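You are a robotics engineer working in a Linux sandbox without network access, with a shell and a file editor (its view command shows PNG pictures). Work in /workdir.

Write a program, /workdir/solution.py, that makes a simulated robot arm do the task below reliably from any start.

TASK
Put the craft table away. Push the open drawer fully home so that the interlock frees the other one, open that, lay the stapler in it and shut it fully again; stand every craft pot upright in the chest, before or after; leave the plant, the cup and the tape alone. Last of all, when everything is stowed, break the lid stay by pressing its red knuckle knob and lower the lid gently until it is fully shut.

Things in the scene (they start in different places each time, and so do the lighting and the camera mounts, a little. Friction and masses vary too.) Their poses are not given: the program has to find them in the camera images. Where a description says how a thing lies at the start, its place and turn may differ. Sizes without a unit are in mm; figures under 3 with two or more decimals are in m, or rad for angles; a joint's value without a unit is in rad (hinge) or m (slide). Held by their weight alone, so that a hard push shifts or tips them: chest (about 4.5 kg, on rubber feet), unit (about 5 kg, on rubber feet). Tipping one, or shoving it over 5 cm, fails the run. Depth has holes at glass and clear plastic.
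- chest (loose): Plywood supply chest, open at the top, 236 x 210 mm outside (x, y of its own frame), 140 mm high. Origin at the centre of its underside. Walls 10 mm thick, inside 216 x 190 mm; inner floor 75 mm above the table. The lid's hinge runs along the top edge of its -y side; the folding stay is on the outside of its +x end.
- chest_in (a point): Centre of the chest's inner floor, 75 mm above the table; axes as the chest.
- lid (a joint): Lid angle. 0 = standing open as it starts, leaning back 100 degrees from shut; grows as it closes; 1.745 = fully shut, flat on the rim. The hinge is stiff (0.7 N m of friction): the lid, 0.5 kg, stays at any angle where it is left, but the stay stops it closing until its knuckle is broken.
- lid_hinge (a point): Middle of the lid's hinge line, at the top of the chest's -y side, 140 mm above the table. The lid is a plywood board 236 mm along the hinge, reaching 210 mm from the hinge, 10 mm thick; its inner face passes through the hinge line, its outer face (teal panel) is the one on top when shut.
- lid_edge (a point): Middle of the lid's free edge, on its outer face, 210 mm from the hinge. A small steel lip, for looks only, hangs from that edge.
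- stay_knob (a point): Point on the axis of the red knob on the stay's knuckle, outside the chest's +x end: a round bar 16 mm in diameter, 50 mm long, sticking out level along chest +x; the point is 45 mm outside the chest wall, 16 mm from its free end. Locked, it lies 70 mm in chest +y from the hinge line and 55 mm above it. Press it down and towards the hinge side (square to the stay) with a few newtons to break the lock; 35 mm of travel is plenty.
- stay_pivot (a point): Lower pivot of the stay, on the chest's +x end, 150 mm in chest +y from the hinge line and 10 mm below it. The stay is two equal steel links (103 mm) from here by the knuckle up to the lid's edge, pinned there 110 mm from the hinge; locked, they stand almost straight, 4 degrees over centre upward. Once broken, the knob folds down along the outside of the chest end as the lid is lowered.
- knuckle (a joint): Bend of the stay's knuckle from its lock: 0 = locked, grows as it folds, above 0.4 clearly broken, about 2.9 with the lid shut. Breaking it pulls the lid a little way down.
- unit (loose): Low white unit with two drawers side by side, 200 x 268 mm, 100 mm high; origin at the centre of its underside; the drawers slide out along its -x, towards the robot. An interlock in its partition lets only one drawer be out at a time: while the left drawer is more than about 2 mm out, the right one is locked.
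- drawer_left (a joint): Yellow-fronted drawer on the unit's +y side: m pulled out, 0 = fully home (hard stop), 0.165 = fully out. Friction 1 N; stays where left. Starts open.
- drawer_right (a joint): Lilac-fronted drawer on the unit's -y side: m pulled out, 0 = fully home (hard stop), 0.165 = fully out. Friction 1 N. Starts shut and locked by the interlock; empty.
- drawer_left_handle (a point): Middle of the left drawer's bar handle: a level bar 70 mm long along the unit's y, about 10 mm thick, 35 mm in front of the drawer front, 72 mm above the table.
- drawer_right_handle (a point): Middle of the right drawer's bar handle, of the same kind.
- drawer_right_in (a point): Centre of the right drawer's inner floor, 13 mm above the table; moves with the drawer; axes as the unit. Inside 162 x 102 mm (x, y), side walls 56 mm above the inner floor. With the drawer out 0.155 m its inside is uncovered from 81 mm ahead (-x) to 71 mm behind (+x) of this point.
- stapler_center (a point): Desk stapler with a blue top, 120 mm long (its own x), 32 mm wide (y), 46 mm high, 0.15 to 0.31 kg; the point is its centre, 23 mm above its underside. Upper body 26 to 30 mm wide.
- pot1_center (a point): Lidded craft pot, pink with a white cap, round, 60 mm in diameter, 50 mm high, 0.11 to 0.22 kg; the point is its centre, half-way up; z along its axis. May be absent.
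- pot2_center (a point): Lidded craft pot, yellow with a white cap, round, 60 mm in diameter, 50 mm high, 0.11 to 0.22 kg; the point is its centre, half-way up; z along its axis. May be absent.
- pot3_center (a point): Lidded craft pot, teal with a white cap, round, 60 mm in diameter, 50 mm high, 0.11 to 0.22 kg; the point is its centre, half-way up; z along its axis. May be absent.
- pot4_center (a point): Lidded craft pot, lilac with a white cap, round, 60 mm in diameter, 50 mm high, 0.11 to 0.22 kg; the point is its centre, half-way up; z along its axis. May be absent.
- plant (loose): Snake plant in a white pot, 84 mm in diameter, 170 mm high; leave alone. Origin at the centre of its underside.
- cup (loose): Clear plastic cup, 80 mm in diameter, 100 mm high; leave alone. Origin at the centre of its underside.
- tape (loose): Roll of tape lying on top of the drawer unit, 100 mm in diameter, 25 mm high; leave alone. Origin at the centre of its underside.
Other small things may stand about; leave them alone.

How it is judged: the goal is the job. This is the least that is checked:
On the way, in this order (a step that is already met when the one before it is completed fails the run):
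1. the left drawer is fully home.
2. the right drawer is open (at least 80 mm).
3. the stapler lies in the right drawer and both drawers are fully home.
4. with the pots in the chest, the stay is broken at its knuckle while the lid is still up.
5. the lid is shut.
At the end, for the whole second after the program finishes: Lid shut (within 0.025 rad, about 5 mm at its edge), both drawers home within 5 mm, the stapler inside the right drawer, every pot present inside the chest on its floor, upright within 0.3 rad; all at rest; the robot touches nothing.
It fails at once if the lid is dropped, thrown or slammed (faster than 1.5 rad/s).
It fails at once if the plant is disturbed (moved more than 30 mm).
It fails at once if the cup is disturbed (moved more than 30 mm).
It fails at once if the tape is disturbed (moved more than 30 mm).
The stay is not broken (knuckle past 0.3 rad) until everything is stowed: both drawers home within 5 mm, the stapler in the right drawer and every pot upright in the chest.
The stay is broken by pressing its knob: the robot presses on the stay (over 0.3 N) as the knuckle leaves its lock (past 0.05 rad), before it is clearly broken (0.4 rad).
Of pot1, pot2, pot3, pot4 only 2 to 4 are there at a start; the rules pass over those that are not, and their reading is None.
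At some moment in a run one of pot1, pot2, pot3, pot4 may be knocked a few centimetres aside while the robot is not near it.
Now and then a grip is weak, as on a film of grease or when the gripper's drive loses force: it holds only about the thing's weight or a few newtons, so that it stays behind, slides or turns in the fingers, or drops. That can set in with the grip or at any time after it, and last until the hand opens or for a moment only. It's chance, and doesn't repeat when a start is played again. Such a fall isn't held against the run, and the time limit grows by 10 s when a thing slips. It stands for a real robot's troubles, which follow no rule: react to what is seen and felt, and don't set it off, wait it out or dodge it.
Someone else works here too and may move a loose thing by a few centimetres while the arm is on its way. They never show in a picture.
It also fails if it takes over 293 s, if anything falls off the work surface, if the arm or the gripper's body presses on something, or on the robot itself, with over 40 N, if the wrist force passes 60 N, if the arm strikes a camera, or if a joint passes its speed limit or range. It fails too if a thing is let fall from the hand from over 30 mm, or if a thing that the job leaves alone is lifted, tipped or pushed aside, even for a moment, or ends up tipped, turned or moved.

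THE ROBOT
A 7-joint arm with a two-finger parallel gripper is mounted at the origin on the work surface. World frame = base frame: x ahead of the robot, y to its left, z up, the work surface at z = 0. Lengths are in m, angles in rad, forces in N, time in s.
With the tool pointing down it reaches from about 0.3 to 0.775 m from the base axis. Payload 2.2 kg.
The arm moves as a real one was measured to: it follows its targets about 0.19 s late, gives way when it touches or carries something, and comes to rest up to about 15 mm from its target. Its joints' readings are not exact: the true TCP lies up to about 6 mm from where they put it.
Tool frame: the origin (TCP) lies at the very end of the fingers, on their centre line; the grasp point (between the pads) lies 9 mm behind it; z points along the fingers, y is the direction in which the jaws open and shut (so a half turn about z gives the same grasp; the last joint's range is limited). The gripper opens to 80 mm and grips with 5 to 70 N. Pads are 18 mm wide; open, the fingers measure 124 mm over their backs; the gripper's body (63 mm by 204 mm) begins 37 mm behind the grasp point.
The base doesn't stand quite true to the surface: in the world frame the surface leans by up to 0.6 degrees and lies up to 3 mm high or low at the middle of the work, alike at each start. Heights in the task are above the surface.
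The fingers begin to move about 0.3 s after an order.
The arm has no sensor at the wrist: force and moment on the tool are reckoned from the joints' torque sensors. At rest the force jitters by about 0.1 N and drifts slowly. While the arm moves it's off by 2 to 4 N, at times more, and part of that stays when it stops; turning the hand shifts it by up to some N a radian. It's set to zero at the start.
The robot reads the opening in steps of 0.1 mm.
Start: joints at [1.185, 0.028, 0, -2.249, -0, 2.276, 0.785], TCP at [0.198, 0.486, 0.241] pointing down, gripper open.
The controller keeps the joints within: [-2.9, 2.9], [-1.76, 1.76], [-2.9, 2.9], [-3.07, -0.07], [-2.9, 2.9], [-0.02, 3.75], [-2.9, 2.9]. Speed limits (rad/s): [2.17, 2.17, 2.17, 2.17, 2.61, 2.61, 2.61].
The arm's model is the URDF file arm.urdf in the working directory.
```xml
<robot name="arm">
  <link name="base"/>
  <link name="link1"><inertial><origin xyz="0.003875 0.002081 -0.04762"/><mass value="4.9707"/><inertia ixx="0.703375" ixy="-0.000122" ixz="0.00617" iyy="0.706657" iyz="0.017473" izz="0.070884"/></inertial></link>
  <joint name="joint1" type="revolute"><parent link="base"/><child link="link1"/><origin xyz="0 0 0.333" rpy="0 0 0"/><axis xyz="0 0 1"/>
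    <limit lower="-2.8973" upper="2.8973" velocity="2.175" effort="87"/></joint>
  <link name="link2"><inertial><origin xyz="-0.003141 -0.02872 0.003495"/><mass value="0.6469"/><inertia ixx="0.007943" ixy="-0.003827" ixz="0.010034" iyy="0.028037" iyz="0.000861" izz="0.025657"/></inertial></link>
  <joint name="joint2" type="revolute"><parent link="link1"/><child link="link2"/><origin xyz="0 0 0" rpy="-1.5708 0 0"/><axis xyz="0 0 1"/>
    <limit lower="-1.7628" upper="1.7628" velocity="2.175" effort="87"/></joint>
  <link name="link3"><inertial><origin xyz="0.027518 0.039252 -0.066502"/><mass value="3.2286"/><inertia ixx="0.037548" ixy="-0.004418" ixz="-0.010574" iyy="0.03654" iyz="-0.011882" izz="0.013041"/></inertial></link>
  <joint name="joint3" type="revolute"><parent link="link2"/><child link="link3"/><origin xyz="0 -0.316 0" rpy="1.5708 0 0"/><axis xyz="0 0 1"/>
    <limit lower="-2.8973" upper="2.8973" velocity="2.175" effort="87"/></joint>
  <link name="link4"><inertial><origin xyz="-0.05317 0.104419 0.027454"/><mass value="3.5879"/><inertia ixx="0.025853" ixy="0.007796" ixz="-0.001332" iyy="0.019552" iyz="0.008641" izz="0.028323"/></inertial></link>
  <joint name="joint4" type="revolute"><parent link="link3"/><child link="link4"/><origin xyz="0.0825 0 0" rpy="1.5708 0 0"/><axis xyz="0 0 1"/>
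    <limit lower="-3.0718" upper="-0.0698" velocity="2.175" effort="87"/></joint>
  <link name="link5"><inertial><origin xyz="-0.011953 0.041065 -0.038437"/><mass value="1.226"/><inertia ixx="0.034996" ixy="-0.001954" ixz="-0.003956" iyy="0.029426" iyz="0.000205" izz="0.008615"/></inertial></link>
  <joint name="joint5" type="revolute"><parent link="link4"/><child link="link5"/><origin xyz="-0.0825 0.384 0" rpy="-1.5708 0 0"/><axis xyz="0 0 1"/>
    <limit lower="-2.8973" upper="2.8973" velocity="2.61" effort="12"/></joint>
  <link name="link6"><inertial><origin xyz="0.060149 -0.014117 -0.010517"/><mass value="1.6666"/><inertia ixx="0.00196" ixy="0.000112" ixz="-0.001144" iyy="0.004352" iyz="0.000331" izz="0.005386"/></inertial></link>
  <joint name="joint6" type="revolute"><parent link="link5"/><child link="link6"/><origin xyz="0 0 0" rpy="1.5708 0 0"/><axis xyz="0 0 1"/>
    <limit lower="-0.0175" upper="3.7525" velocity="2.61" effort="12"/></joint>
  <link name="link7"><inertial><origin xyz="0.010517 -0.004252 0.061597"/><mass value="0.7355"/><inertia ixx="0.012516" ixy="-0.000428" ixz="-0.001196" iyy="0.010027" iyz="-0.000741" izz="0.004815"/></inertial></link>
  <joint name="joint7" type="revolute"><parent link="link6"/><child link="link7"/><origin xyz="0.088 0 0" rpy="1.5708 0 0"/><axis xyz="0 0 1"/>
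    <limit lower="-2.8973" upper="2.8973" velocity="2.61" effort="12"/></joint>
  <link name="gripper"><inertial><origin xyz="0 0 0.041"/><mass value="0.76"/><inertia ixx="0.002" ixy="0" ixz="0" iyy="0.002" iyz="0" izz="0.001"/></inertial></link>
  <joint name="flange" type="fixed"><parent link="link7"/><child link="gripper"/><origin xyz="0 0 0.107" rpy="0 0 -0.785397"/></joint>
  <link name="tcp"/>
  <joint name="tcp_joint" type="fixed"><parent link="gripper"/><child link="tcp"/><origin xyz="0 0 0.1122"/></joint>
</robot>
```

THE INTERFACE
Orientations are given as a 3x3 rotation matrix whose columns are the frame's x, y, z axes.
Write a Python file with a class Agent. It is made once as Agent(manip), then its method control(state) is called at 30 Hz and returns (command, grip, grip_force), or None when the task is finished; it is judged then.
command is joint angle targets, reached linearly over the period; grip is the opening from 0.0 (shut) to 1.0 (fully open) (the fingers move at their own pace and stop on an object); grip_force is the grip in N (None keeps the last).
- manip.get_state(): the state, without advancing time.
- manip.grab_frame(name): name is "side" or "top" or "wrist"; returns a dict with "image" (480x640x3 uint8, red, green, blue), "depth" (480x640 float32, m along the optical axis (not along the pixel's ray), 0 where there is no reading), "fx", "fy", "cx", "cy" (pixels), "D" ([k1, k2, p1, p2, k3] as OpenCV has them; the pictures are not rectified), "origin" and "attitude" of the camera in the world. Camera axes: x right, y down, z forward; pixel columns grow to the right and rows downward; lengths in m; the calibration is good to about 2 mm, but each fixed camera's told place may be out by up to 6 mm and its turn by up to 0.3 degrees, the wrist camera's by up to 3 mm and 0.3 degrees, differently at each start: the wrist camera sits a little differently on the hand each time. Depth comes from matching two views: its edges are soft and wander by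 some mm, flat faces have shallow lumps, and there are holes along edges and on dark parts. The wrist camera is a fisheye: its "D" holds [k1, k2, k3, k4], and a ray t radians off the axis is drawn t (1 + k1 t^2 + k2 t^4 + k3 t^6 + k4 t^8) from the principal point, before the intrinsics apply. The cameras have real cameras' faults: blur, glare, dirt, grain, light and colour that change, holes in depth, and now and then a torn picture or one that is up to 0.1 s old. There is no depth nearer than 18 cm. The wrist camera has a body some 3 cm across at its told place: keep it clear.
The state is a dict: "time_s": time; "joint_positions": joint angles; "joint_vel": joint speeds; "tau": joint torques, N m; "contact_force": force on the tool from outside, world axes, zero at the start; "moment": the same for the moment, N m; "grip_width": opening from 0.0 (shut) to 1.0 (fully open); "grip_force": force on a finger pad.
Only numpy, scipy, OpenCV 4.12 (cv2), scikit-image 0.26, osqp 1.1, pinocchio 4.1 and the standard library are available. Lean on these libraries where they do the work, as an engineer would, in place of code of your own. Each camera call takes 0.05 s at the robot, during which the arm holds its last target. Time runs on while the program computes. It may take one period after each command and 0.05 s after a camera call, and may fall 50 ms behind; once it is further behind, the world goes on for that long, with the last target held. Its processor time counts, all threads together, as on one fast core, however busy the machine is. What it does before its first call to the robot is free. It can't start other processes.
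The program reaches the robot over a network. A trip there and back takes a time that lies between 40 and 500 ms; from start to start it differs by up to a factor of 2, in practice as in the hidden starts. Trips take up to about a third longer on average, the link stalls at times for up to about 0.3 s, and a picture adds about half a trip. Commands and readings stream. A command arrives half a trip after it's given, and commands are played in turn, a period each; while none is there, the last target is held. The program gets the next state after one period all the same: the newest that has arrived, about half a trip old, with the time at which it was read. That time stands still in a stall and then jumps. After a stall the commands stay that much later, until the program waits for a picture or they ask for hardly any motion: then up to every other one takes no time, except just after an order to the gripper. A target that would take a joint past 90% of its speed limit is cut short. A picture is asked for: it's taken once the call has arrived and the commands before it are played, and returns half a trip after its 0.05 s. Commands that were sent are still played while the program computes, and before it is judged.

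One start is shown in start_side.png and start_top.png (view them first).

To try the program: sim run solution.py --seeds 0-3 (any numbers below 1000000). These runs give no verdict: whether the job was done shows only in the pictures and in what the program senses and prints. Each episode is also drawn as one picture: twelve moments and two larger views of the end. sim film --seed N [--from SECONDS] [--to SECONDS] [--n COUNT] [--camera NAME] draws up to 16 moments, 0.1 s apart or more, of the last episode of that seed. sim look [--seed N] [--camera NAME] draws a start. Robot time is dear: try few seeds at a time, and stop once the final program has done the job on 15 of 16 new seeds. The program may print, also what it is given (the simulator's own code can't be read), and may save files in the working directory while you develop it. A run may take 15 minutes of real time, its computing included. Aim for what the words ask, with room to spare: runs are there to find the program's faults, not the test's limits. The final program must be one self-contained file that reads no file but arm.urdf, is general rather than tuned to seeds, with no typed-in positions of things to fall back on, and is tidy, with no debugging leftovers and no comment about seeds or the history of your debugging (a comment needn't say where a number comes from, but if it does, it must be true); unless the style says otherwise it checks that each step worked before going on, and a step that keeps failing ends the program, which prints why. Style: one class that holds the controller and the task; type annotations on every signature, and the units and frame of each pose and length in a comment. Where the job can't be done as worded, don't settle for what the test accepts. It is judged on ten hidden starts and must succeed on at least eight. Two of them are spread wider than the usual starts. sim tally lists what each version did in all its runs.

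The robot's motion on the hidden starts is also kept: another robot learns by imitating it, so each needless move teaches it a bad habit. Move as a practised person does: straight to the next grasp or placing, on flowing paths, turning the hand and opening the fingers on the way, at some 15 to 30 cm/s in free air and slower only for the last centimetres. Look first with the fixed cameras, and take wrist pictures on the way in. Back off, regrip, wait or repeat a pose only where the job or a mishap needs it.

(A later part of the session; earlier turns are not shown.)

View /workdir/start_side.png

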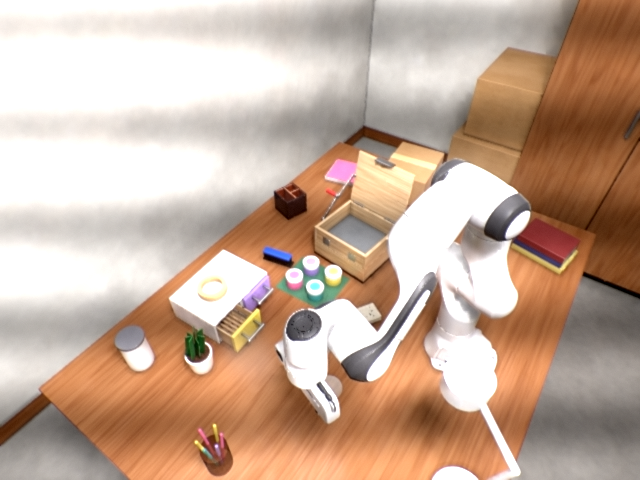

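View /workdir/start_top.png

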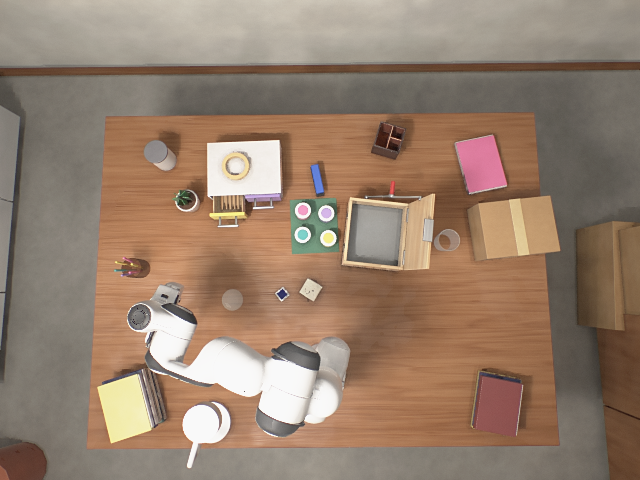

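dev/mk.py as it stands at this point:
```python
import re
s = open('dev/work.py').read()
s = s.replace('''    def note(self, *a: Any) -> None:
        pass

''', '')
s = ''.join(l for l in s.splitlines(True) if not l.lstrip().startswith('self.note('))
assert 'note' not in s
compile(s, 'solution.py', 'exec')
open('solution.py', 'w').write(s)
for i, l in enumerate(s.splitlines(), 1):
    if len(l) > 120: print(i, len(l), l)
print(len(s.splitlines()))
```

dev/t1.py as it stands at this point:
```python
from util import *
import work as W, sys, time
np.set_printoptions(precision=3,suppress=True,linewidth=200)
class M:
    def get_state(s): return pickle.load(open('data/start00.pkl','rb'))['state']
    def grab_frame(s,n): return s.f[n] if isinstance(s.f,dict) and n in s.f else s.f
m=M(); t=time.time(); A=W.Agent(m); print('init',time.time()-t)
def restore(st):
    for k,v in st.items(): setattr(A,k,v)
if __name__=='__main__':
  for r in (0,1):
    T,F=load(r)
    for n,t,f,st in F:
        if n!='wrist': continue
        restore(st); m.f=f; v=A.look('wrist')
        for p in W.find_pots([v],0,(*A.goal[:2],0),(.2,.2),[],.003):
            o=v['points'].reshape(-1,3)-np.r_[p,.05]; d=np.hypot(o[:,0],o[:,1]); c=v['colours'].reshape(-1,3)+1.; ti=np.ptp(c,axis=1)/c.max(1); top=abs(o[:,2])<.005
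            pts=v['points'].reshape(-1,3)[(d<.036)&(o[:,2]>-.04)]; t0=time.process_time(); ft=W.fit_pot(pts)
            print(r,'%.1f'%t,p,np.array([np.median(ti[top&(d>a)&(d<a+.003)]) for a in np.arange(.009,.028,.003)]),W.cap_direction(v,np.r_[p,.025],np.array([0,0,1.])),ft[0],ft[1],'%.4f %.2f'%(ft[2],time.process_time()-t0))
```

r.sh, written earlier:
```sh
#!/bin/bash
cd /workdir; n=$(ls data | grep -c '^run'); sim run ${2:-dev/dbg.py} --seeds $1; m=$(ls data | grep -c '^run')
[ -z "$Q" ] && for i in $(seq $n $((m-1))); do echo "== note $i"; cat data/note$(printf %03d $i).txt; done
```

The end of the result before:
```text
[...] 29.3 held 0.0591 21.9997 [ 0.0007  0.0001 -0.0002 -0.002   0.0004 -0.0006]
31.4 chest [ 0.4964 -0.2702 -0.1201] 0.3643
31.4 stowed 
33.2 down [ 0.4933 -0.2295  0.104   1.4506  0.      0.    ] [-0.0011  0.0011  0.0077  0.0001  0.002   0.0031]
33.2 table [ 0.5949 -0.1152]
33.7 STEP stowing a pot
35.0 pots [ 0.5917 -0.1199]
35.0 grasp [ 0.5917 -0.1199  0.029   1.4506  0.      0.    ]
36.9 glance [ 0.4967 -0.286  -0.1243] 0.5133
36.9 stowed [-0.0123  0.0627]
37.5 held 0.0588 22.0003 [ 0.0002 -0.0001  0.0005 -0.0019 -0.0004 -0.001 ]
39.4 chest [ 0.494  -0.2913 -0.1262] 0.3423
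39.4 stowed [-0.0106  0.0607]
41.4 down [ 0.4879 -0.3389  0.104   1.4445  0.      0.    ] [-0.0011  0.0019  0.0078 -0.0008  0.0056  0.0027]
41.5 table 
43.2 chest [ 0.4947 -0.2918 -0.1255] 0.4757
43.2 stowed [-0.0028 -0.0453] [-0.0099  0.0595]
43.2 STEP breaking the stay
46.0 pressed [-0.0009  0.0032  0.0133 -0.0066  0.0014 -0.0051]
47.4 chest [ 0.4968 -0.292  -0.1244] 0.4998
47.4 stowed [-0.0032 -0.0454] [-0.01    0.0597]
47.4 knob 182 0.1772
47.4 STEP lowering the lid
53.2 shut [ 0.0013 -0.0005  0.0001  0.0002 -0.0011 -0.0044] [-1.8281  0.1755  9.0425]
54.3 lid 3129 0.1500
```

```bash
cd /workdir && python3 dev/mk.py && grep -n "HOOK_X\|SPOTS\|table_checked" solution.py && md5sum solution.py && sim run solution.py --seeds 300-303
```

```text
1239
64:PUSH_X, HOOK_X, PULL_X = -0.1605, -0.128, -0.1335  # of the TCP: on the bar, in the gap, behind the bar
77:SPOTS = np.array([(-0.008, 0.040, 1.57), (0, -0.048, 1.57), (0.064, 0.032, 0.2), (-0.068, 0, 0)])
924:        hook = pose_at(self.unit, (HOOK_X + self.handle_error - self.right_out, RIGHT, HANDLE_Z))
1044:                   for rank, spot in enumerate(SPOTS)]
f06b0e2ae1bd2d36ebda3343bc2a6dfd  solution.py
seed 300: ran (76.41 s, 0.64 s of it while the program computed)
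  peaks (forces smoothed over 0.04 s; joint_speed as a share of its limit): {'wrist_N': 14.45, 'joint_speed': 0.69}; upsets: ['chest was moved 15 mm at 32.0 s']
  printed:
    The table is put away.
seed 301: ran (80.67 s, 0.65 s of it while the program computed)
  peaks (forces smoothed over 0.04 s; joint_speed as a share of its limit): {'wrist_N': 11.74, 'joint_speed': 0.6}; upsets: ['chest was moved 23 mm at 32.8 s']
  printed:
    The table is put away.
seed 302: ran (79.53 s, 0.68 s of it while the program computed)
  peaks (forces smoothed over 0.04 s; joint_speed as a share of its limit): {'wrist_N': 12.99, 'joint_speed': 0.62}; upsets: ['chest was moved 35 mm at 32.5 s']
  printed:
    The table is put away.
seed 303: ran (75.88 s, 0.68 s of it while the program computed)
  peaks (forces smoothed over 0.04 s; joint_speed as a share of its limit): {'wrist_N': 11.63, 'joint_speed': 0.62}; upsets: ['pot4 knocked at 49.7 s']
  printed:
    The table is put away.
seed 300 drawn, picture: /workdir/pics/film_65_300.png
seed 301 drawn, picture: /workdir/pics/film_65_301.png
seed 302 drawn, picture: /workdir/pics/film_65_302.png
seed 303 drawn, picture: /workdir/pics/film_65_303.png
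4 run
```

View /workdir/pics/film_65_300.png

View /workdir/pics/film_65_301.png

View /workdir/pics/film_65_302.png

View /workdir/pics/film_65_303.png

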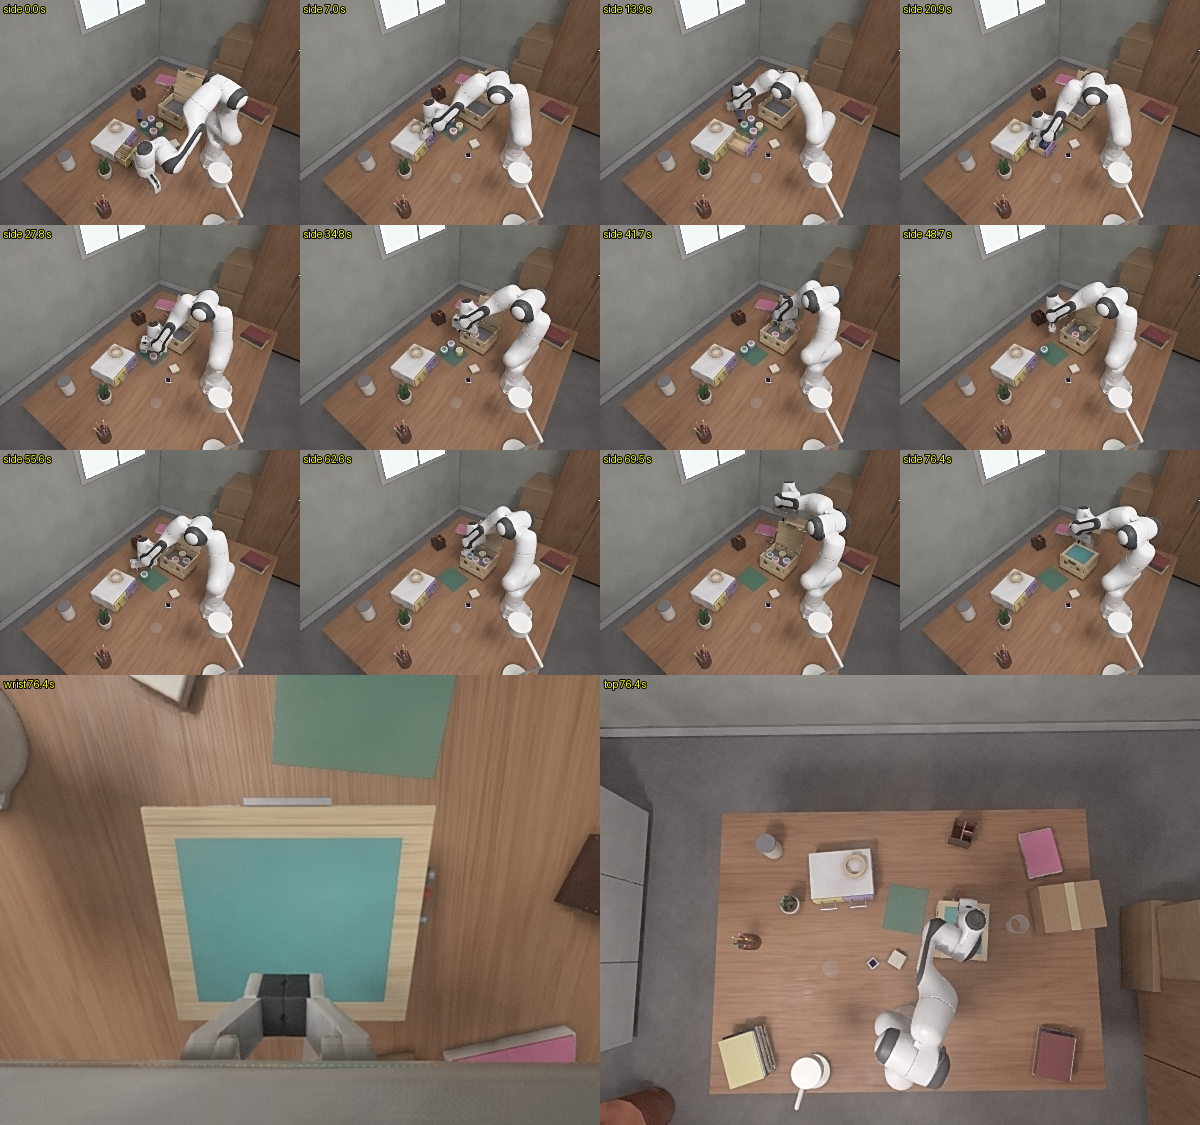

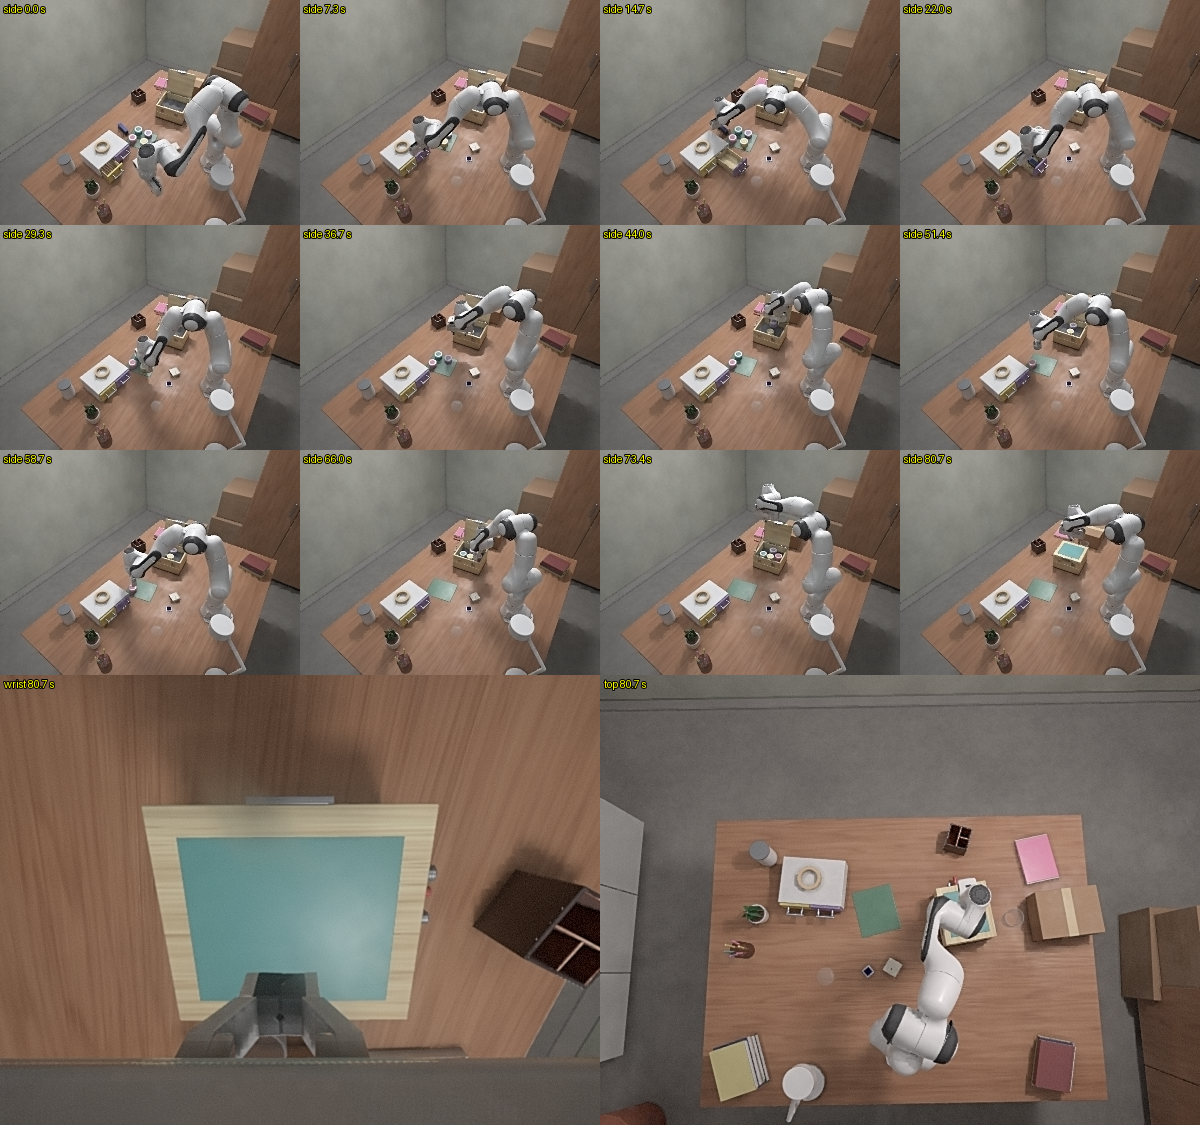

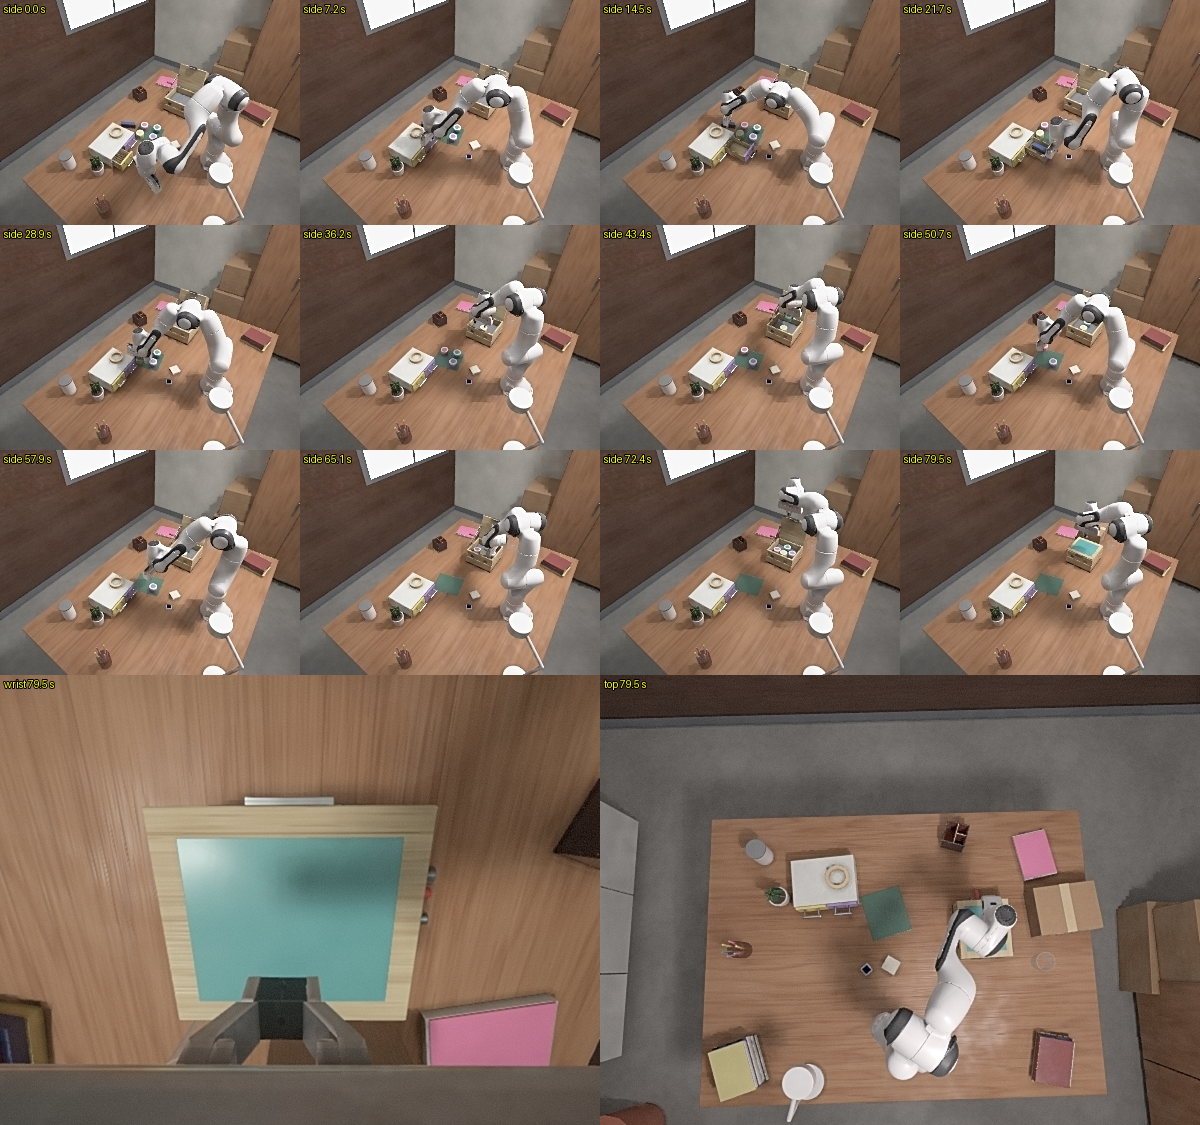

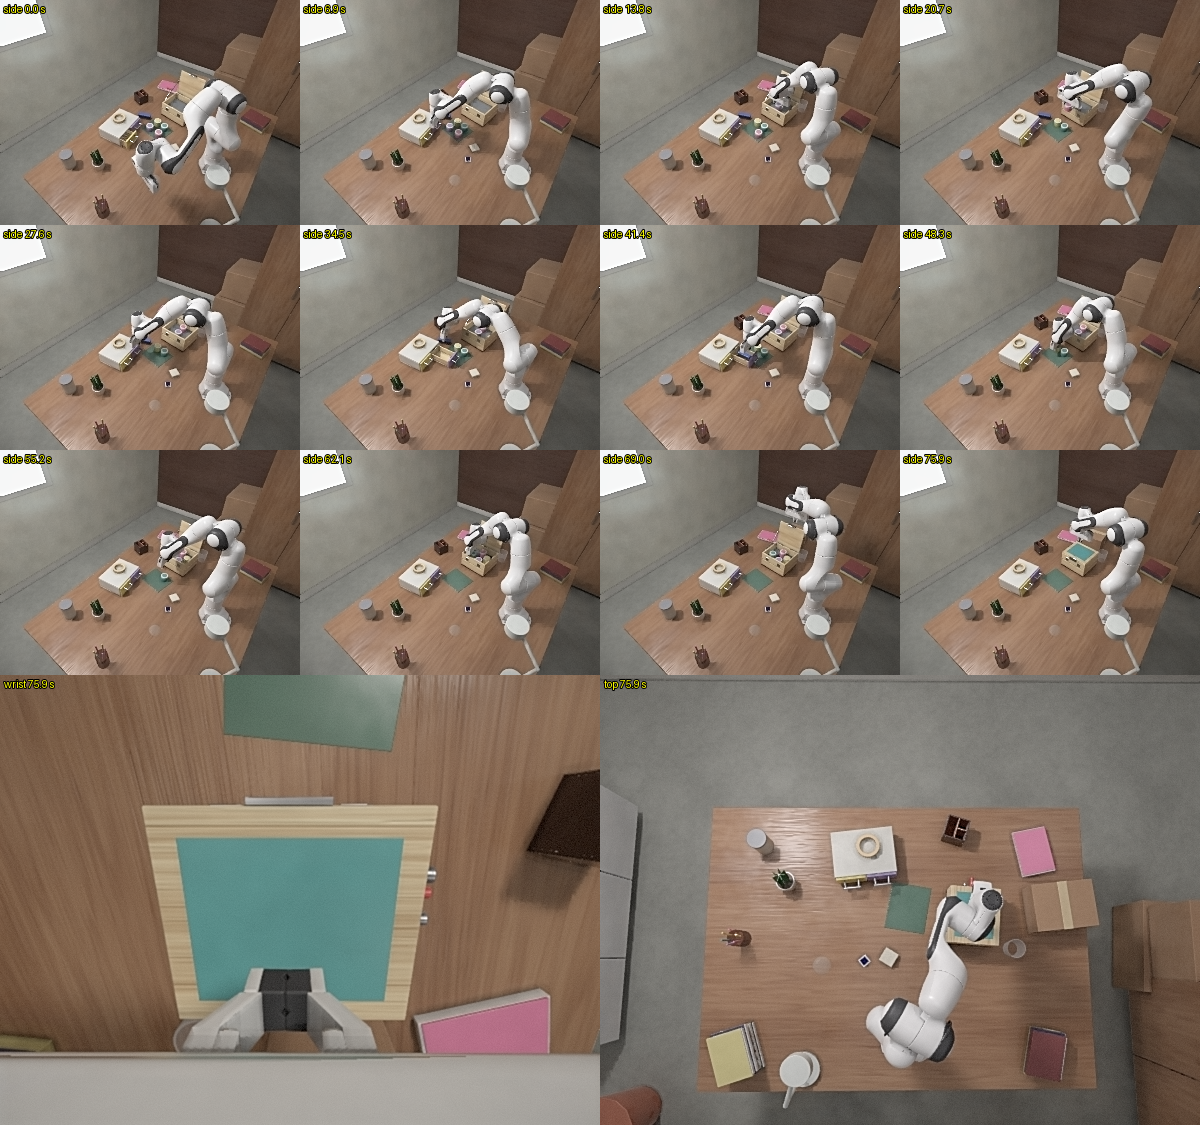

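```bash
cd /workdir && sim run solution.py --seeds 304-307
```

```text
seed 304: ran (79.23 s, 0.64 s of it while the program computed)
  peaks (forces smoothed over 0.04 s; joint_speed as a share of its limit): {'wrist_N': 14.17, 'joint_speed': 0.6}
  printed:
    The table is put away.
seed 305: ran (58.12 s, 0.67 s of it while the program computed)
  peaks (forces smoothed over 0.04 s; joint_speed as a share of its limit): {'wrist_N': 13.57, 'joint_speed': 0.61}; upsets: ['pot1 knocked at 16.3 s', 'chest was moved 32 mm at 27.2 s']
  printed:
    The table is put away.
seed 306: ran (57.56 s, 0.59 s of it while the program computed)
  peaks (forces smoothed over 0.04 s; joint_speed as a share of its limit): {'wrist_N': 15.48, 'joint_speed': 0.64}; upsets: ['chest was moved 31 mm at 32.0 s']
  printed:
    The table is put away.
seed 307: ran (29.44 s, 0.57 s of it while the program computed)
  peaks (forces smoothed over 0.04 s; joint_speed as a share of its limit): {'wrist_N': 12.53, 'joint_speed': 0.6}
  printed:
    15.8 s, stowing the stapler: the grasp missed
    20.2 s, stowing the stapler: the grasp missed
    24.1 s, stowing the stapler: the grasp missed
    28.0 s, stowing the stapler: the grasp missed
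    Giving up: stowing the stapler went wrong 4 times
seed 304 drawn, picture: /workdir/pics/film_69_304.png
seed 305 drawn, picture: /workdir/pics/film_69_305.png
seed 306 drawn, picture: /workdir/pics/film_69_306.png
seed 307 drawn, picture: /workdir/pics/film_69_307.png
4 run
```

```bash
cd /workdir && md5sum solution.py && sim film --seed 307 --from 12 --to 20.5 --n 12 --camera wrist && dev/r.sh 307 2>&1 | head -70
```

View /workdir/pics/film_69_307.png

```text
f06b0e2ae1bd2d36ebda3343bc2a6dfd  solution.py
picture: /workdir/pics/part_6_307.png
seed 307: ran (29.45 s, 0.51 s of it while the program computed)
  peaks (forces smoothed over 0.04 s; joint_speed as a share of its limit): {'wrist_N': 12.59, 'joint_speed': 0.6}
  printed:
    log 32
    15.8 s, stowing the stapler: the grasp missed
    20.2 s, stowing the stapler: the grasp missed
    24.2 s, stowing the stapler: the grasp missed
    28.0 s, stowing the stapler: the grasp missed
    Giving up: stowing the stapler went wrong 4 times
seed 307 drawn, picture: /workdir/pics/film_70_307.png
1 run
== note 32
0.0 STEP finding the things
0.0 unit [0.5949 0.3228 0.0682] 0.7876
0.0 chest [ 0.4032 -0.2149  0.1585] 0.4276
0.0 stapler [0.6362 0.1185 0.6414] 0.8727
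0.0 survey [0.5949 0.3231 0.0857] [ 0.404  -0.2133  0.1545] [0.6354 0.1185 0.6353] 0.0631 [0.4788 0.1153] [ 0.4323 -0.0054]
0.8 STEP shutting the left drawer
2.5 handle [0.3836 0.3578 0.1003] 0.7865
2.5 unit [0.6004 0.3156 0.1022] 0.5746
2.5 pots [0.4788 0.1153] [ 0.4323 -0.0054]
5.7 push 0.0166 11.4217 [-0.0033 -0.0035  0.0004 -0.0008 -0.0226 -0.0156]
5.7 STEP opening the right drawer
7.9 hook [-0.0011 -0.0015  0.0071  0.     -0.0015 -0.0014]
10.2 push 0.0137 9.4774 [ 0.0006  0.0011 -0.0008 -0.005   0.0069  0.0053]
10.2 STEP stowing the stapler
12.6 pots [0.4897 0.1032] [ 0.4323 -0.0054]
12.6 stapler [0.6421 0.1051 0.6016] 0.7773
12.6 grasp [0.6472 0.0977 0.023  0.6016 0.     0.45  ]
15.8 STEP stowing the stapler
17.1 pots [0.4903 0.1019] [ 0.4323 -0.0054]
17.1 stapler [0.6456 0.1037 0.5966] 0.7795
17.1 grasp [0.6507 0.0963 0.023  0.5966 0.     0.45  ]
20.2 STEP stowing the stapler
21.5 pots [0.4901 0.1018] [ 0.4323 -0.0054]
21.5 stapler [0.6486 0.1024 0.584 ] 0.7704
21.5 grasp [0.6535 0.0949 0.023  0.584  0.     0.45  ]
24.2 STEP stowing the stapler
25.5 pots [0.4907 0.1011] [ 0.4323 -0.0054]
25.5 stapler [0.6516 0.1012 0.5699] 0.7748
25.5 grasp [0.6564 0.0937 0.023  0.5699 0.     0.45  ]
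```

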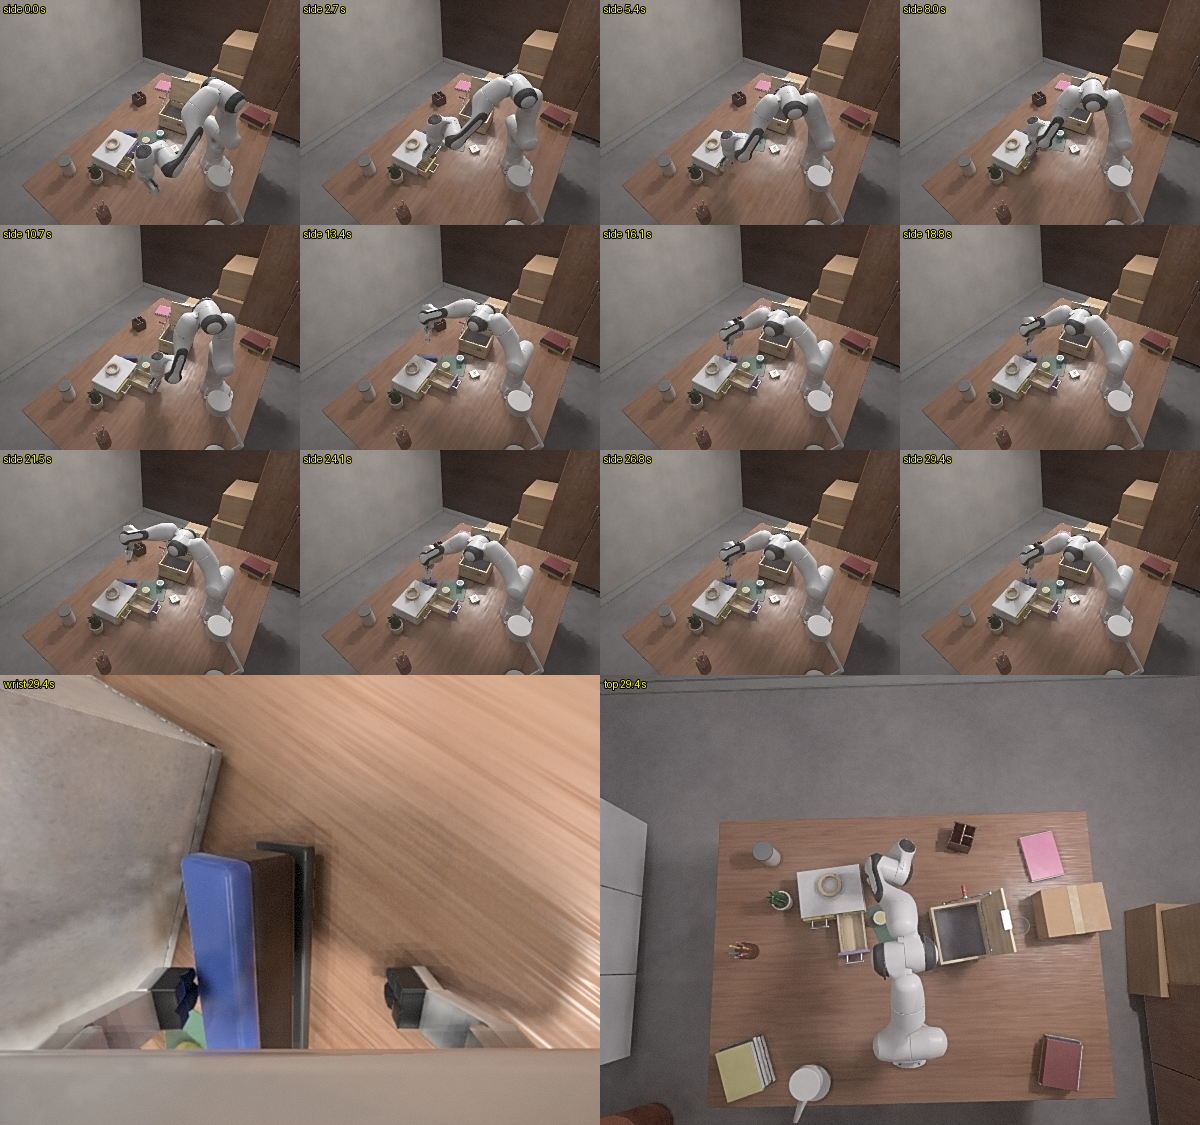

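```bash
cd /workdir && cat dev/util.py; cat > dev/t17.py <<'EOF'
import sys; sys.path.insert(0,'dev')
from t1 import *
T,F=load(32)
for k in T:
    st=k[1] if k[0]=='tick' else k[0]
    kk=k[1:] if k[0]=='tick' else k
    if 14.6<st['time_s']<16.3: print('%.2f w %.4f f %.1f cmd %.3f'%(st['time_s'],st['grip_width']*.08,st['grip_force'],kk[5]),np.array(st['contact_force']).round(1),(kk[4]-kk[2])[:3])
EOF
python3 dev/t17.py
```

View /workdir/pics/part_6_307.png

```text
import numpy as np, cv2, pickle
def rays(f, fish):
    K=np.array([[f['fx'],0,f['cx']],[0,f['fy'],f['cy']],[0,0,1]])
    u,v=np.meshgrid(np.arange(640.),np.arange(480.))
    p=np.stack([u,v],-1).reshape(-1,1,2)
    n=cv2.fisheye.undistortPoints(p,K,np.array(f['D'])) if fish else cv2.undistortPoints(p,K,np.array(f['D']))
    return np.concatenate([n.reshape(480,640,2),np.ones((480,640,1))],-1)
def cloud(f):
    r=rays(f,len(f['D'])==4)
    P=(r*f['depth'][...,None])@f['attitude'].T+f['origin']
    P[f['depth']<=0]=np.nan
    return P
def hmap(f,res=0.002,x=(0.15,0.9),y=(-0.65,0.6),zr=(-0.01,0.16),rad=1):
    P=cloud(f).reshape(-1,3); C=f['image'].reshape(-1,3)
    ok=np.isfinite(P[:,2]); P=P[ok];C=C[ok]
    o=np.argsort(P[:,2]);P=P[o];C=C[o]
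    H=int((x[1]-x[0])/res);W=int((y[1]-y[0])/res)
    r=((x[1]-P[:,0])/res).astype(int);c=((y[1]-P[:,1])/res).astype(int)
    z=np.clip((P[:,2]-zr[0])/(zr[1]-zr[0])*255,0,255).astype(np.uint8)
    col=cv2.applyColorMap(z[:,None],cv2.COLORMAP_TURBO)[:,0]
    a=np.zeros((H,W,3),np.uint8);b=a.copy()
    ok=(r>=0)&(r<H-rad)&(c>=0)&(c<W-rad)
    for i in range(rad+1):
      for j in range(rad+1):
        a[r[ok]+i,c[ok]+j]=col[ok]; b[r[ok]+i,c[ok]+j]=C[ok][:,::-1]
    return a,b
import pinocchio as pin
model=pin.buildModelFromUrdf('/workdir/arm.urdf');data=model.createData();fid=model.getFrameId('tcp')
def fk(q):
    pin.framesForwardKinematics(model,data,np.array(q)); return data.oMf[fid].copy()
def plot(t,series,fn,W=1500,H=190):
    cols=[(0,0,220),(0,160,0),(220,0,0),(0,160,200),(200,0,200),(150,150,0),(0,0,0)]
    out=[]
    for name,Y in series:
        Y=np.array(Y).reshape(len(t),-1); im=np.full((H,W,3),255,np.uint8)
        lo,hi=np.nanmin(Y),np.nanmax(Y); hi+=1e-9
        X=((t-t[0])/(t[-1]-t[0])*(W-60)+55)
        fy=lambda y:(H-15-(y-lo)/(hi-lo)*(H-30))
        step=max(1,int((t[-1]-t[0])/30))
        for s in np.arange(np.ceil(t[0]),t[-1],step):
            x=int((s-t[0])/(t[-1]-t[0])*(W-60)+55); cv2.line(im,(x,0),(x,H),(225,225,225)); cv2.putText(im,'%d'%s,(x,H-3),0,.35,(0,0,0))
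        for y in np.linspace(lo,hi,5): cv2.putText(im,'%.3g'%y,(0,int(fy(y))),0,.35,(0,0,0)); cv2.line(im,(50,int(fy(y))),(W,int(fy(y))),(235,235,235))
        if lo<0<hi: cv2.line(im,(50,int(fy(0))),(W,int(fy(0))),(150,150,150))
        for k in range(Y.shape[1]): cv2.polylines(im,[np.c_[X,fy(np.nan_to_num(Y[:,k]))].astype(np.int32)],False,cols[k%7],1,cv2.LINE_AA)
        cv2.putText(im,name,(60,12),0,.45,(0,0,0)); out.append(im)
    cv2.imwrite(fn,np.vstack(out))
def load(i):
    T=[];F=[]
    with open('/workdir/data/run%03d.pkl'%i,'rb') as f:
        while True:
            try: r=pickle.load(f)
            except Exception: break
            (T if r[0]=='tick' else F).append(r[1:])
    return T,F
init 6.059277534484863
14.71 w 0.0720 f 0.0 cmd 0.072 [-1.6  1.5  0.2] [ 0.005 -0.008  0.019]
14.74 w 0.0720 f 0.0 cmd 0.072 [-0.5  0.5  0.7] [ 0.004 -0.007  0.017]
14.78 w 0.0720 f 0.0 cmd 0.072 [-1.4  1.3  0.7] [ 0.004 -0.006  0.015]
14.82 w 0.0720 f 0.0 cmd 0.072 [-0.3  0.9  0.3] [ 0.003 -0.006  0.014]
14.85 w 0.0720 f 0.0 cmd 0.072 [-0.1  0.8 -0.5] [ 0.003 -0.005  0.012]
14.87 w 0.0720 f 0.0 cmd 0.072 [-0.3  1.2 -0.3] [ 0.003 -0.005  0.012]
14.90 w 0.0720 f 0.0 cmd 0.000 [-0.5  0.8 -0.6] [ 0.002 -0.004  0.01 ]
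14.96 w 0.0721 f 2.8 cmd 0.000 [-1.3 -1.2  6.2] [ 0.002 -0.003  0.01 ]
14.99 w 0.0721 f 3.2 cmd 0.000 [-1.9 -1.4  6.7] [ 0.002 -0.003  0.01 ]
15.02 w 0.0721 f 3.0 cmd 0.000 [-1.8 -1.6  6.1] [ 0.002 -0.003  0.01 ]
15.05 w 0.0721 f 2.9 cmd 0.080 [-1.8 -1.9  6. ] [ 0.002 -0.003  0.01 ]
15.08 w 0.0721 f 3.1 cmd 0.080 [-2.  -2.   6.7] [ 0.002 -0.003  0.01 ]
15.12 w 0.0721 f 3.3 cmd 0.080 [-2.5 -1.9  7.2] [ 0.002 -0.003  0.009]
15.15 w 0.0721 f 3.3 cmd 0.080 [-2.5 -2.   7.1] [ 0.002 -0.003  0.009]
15.18 w 0.0721 f 3.4 cmd 0.080 [-2.4 -2.1  7.4] [ 0.002 -0.003  0.009]
15.22 w 0.0721 f 3.4 cmd 0.080 [-2.3 -2.4  7.3] [ 0.002 -0.003  0.009]
15.25 w 0.0721 f 3.4 cmd 0.080 [-2.4 -2.4  7.1] [ 0.002 -0.003  0.009]
15.29 w 0.0721 f 3.4 cmd 0.080 [-2.6 -2.3  7.4] [ 0.002 -0.003  0.009]
15.31 w 0.0721 f 3.4 cmd 0.080 [-2.7 -2.4  7.2] [ 0.002 -0.003  0.009]
15.34 w 0.0721 f 3.4 cmd 0.080 [-2.9 -2.2  7.1] [ 0.002 -0.003  0.009]
15.38 w 0.0721 f 3.4 cmd 0.080 [-3.  -2.1  6.8] [ 0.002 -0.003  0.009]
15.41 w 0.0721 f 3.4 cmd 0.080 [-3.  -2.1  6.8] [ 0.002 -0.003  0.009]
15.44 w 0.0721 f 3.4 cmd 0.080 [-3.1 -2.2  7.1] [ 0.002 -0.003  0.009]
15.48 w 0.0721 f 3.4 cmd 0.080 [-3.4 -2.3  7.1] [ 0.002 -0.003  0.009]
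15.49 w 0.0721 f 3.4 cmd 0.080 [-3.4 -2.3  7.1] [ 0.002 -0.003  0.009]
15.53 w 0.0719 f 3.9 cmd 0.080 [-3.4 -2.3  8.1] [ 0.002 -0.003  0.009]
15.57 w 0.0693 f 6.4 cmd 0.080 [-5.5 -3.1 12.7] [ 0.002 -0.002  0.01 ]
15.60 w 0.0674 f 5.4 cmd 0.080 [-5.6  0.4 11.3] [ 0.002 -0.002  0.01 ]
15.65 w 0.0628 f 6.4 cmd 0.080 [-5.5  0.3 12.7] [ 0.003 -0.001  0.011]
15.68 w 0.0640 f 1.4 cmd 0.080 [-0.  -1.   4.5] [ 0.003 -0.     0.011]
15.72 w 0.0662 f 1.5 cmd 0.080 [ 0.1 -0.6  3.9] [ 0.003 -0.     0.011]
15.73 w 0.0676 f 1.5 cmd 0.080 [ 0.3 -0.1  3.5] [ 0.002 -0.     0.011]
15.79 w 0.0729 f 0.9 cmd 0.080 [0.3 0.1 2.5] [0.002 0.    0.009]
15.81 w 0.0744 f 0.8 cmd 0.080 [0.1 0.9 1.7] [0.002 0.    0.009]
15.83 w 0.0767 f 1.0 cmd 0.080 [-0.1  0.8  2.1] [0.002 0.001 0.008]
15.85 w 0.0777 f 1.8 cmd 0.080 [0.7 1.5 2.8] [0.001 0.001 0.006]
15.88 w 0.0788 f 2.2 cmd 0.080 [-0.7  0.9  3.5] [0.001 0.002 0.004]
15.95 w 0.0797 f 1.5 cmd 0.080 [-0.7  0.1  2.6] [0.    0.003 0.002]
15.98 w 0.0798 f 1.4 cmd 0.080 [-0.9  0.1  2.7] [-0.001  0.004 -0.002]
16.01 w 0.0799 f 1.4 cmd 0.080 [-0.9  0.1  2.8] [-0.002  0.006 -0.005]
16.05 w 0.0799 f 1.4 cmd 0.080 [-0.7 -0.1  2.9] [-0.003  0.008 -0.01 ]
16.07 w 0.0799 f 1.5 cmd 0.080 [-0.6  0.   3.3] [-0.004  0.009 -0.015]
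16.10 w 0.0800 f 1.6 cmd 0.080 [-0.5 -0.2  3.2] [-0.006  0.011 -0.021]
16.15 w 0.0800 f 1.6 cmd 0.080 [-0.6 -0.1  3.4] [-0.007  0.014 -0.028]
16.17 w 0.0800 f 1.6 cmd 0.072 [-0.7  0.   3.4] [-0.009  0.016 -0.035]
16.19 w 0.0800 f 1.6 cmd 0.072 [-0.7 -0.   3.6] [-0.011  0.019 -0.043]
16.25 w 0.0800 f 1.8 cmd 0.072 [-0.7  0.3  3.6] [-0.013  0.022 -0.052]
16.29 w 0.0800 f 1.9 cmd 0.072 [-0.6  0.6  3.7] [-0.015  0.025 -0.06 ]
```

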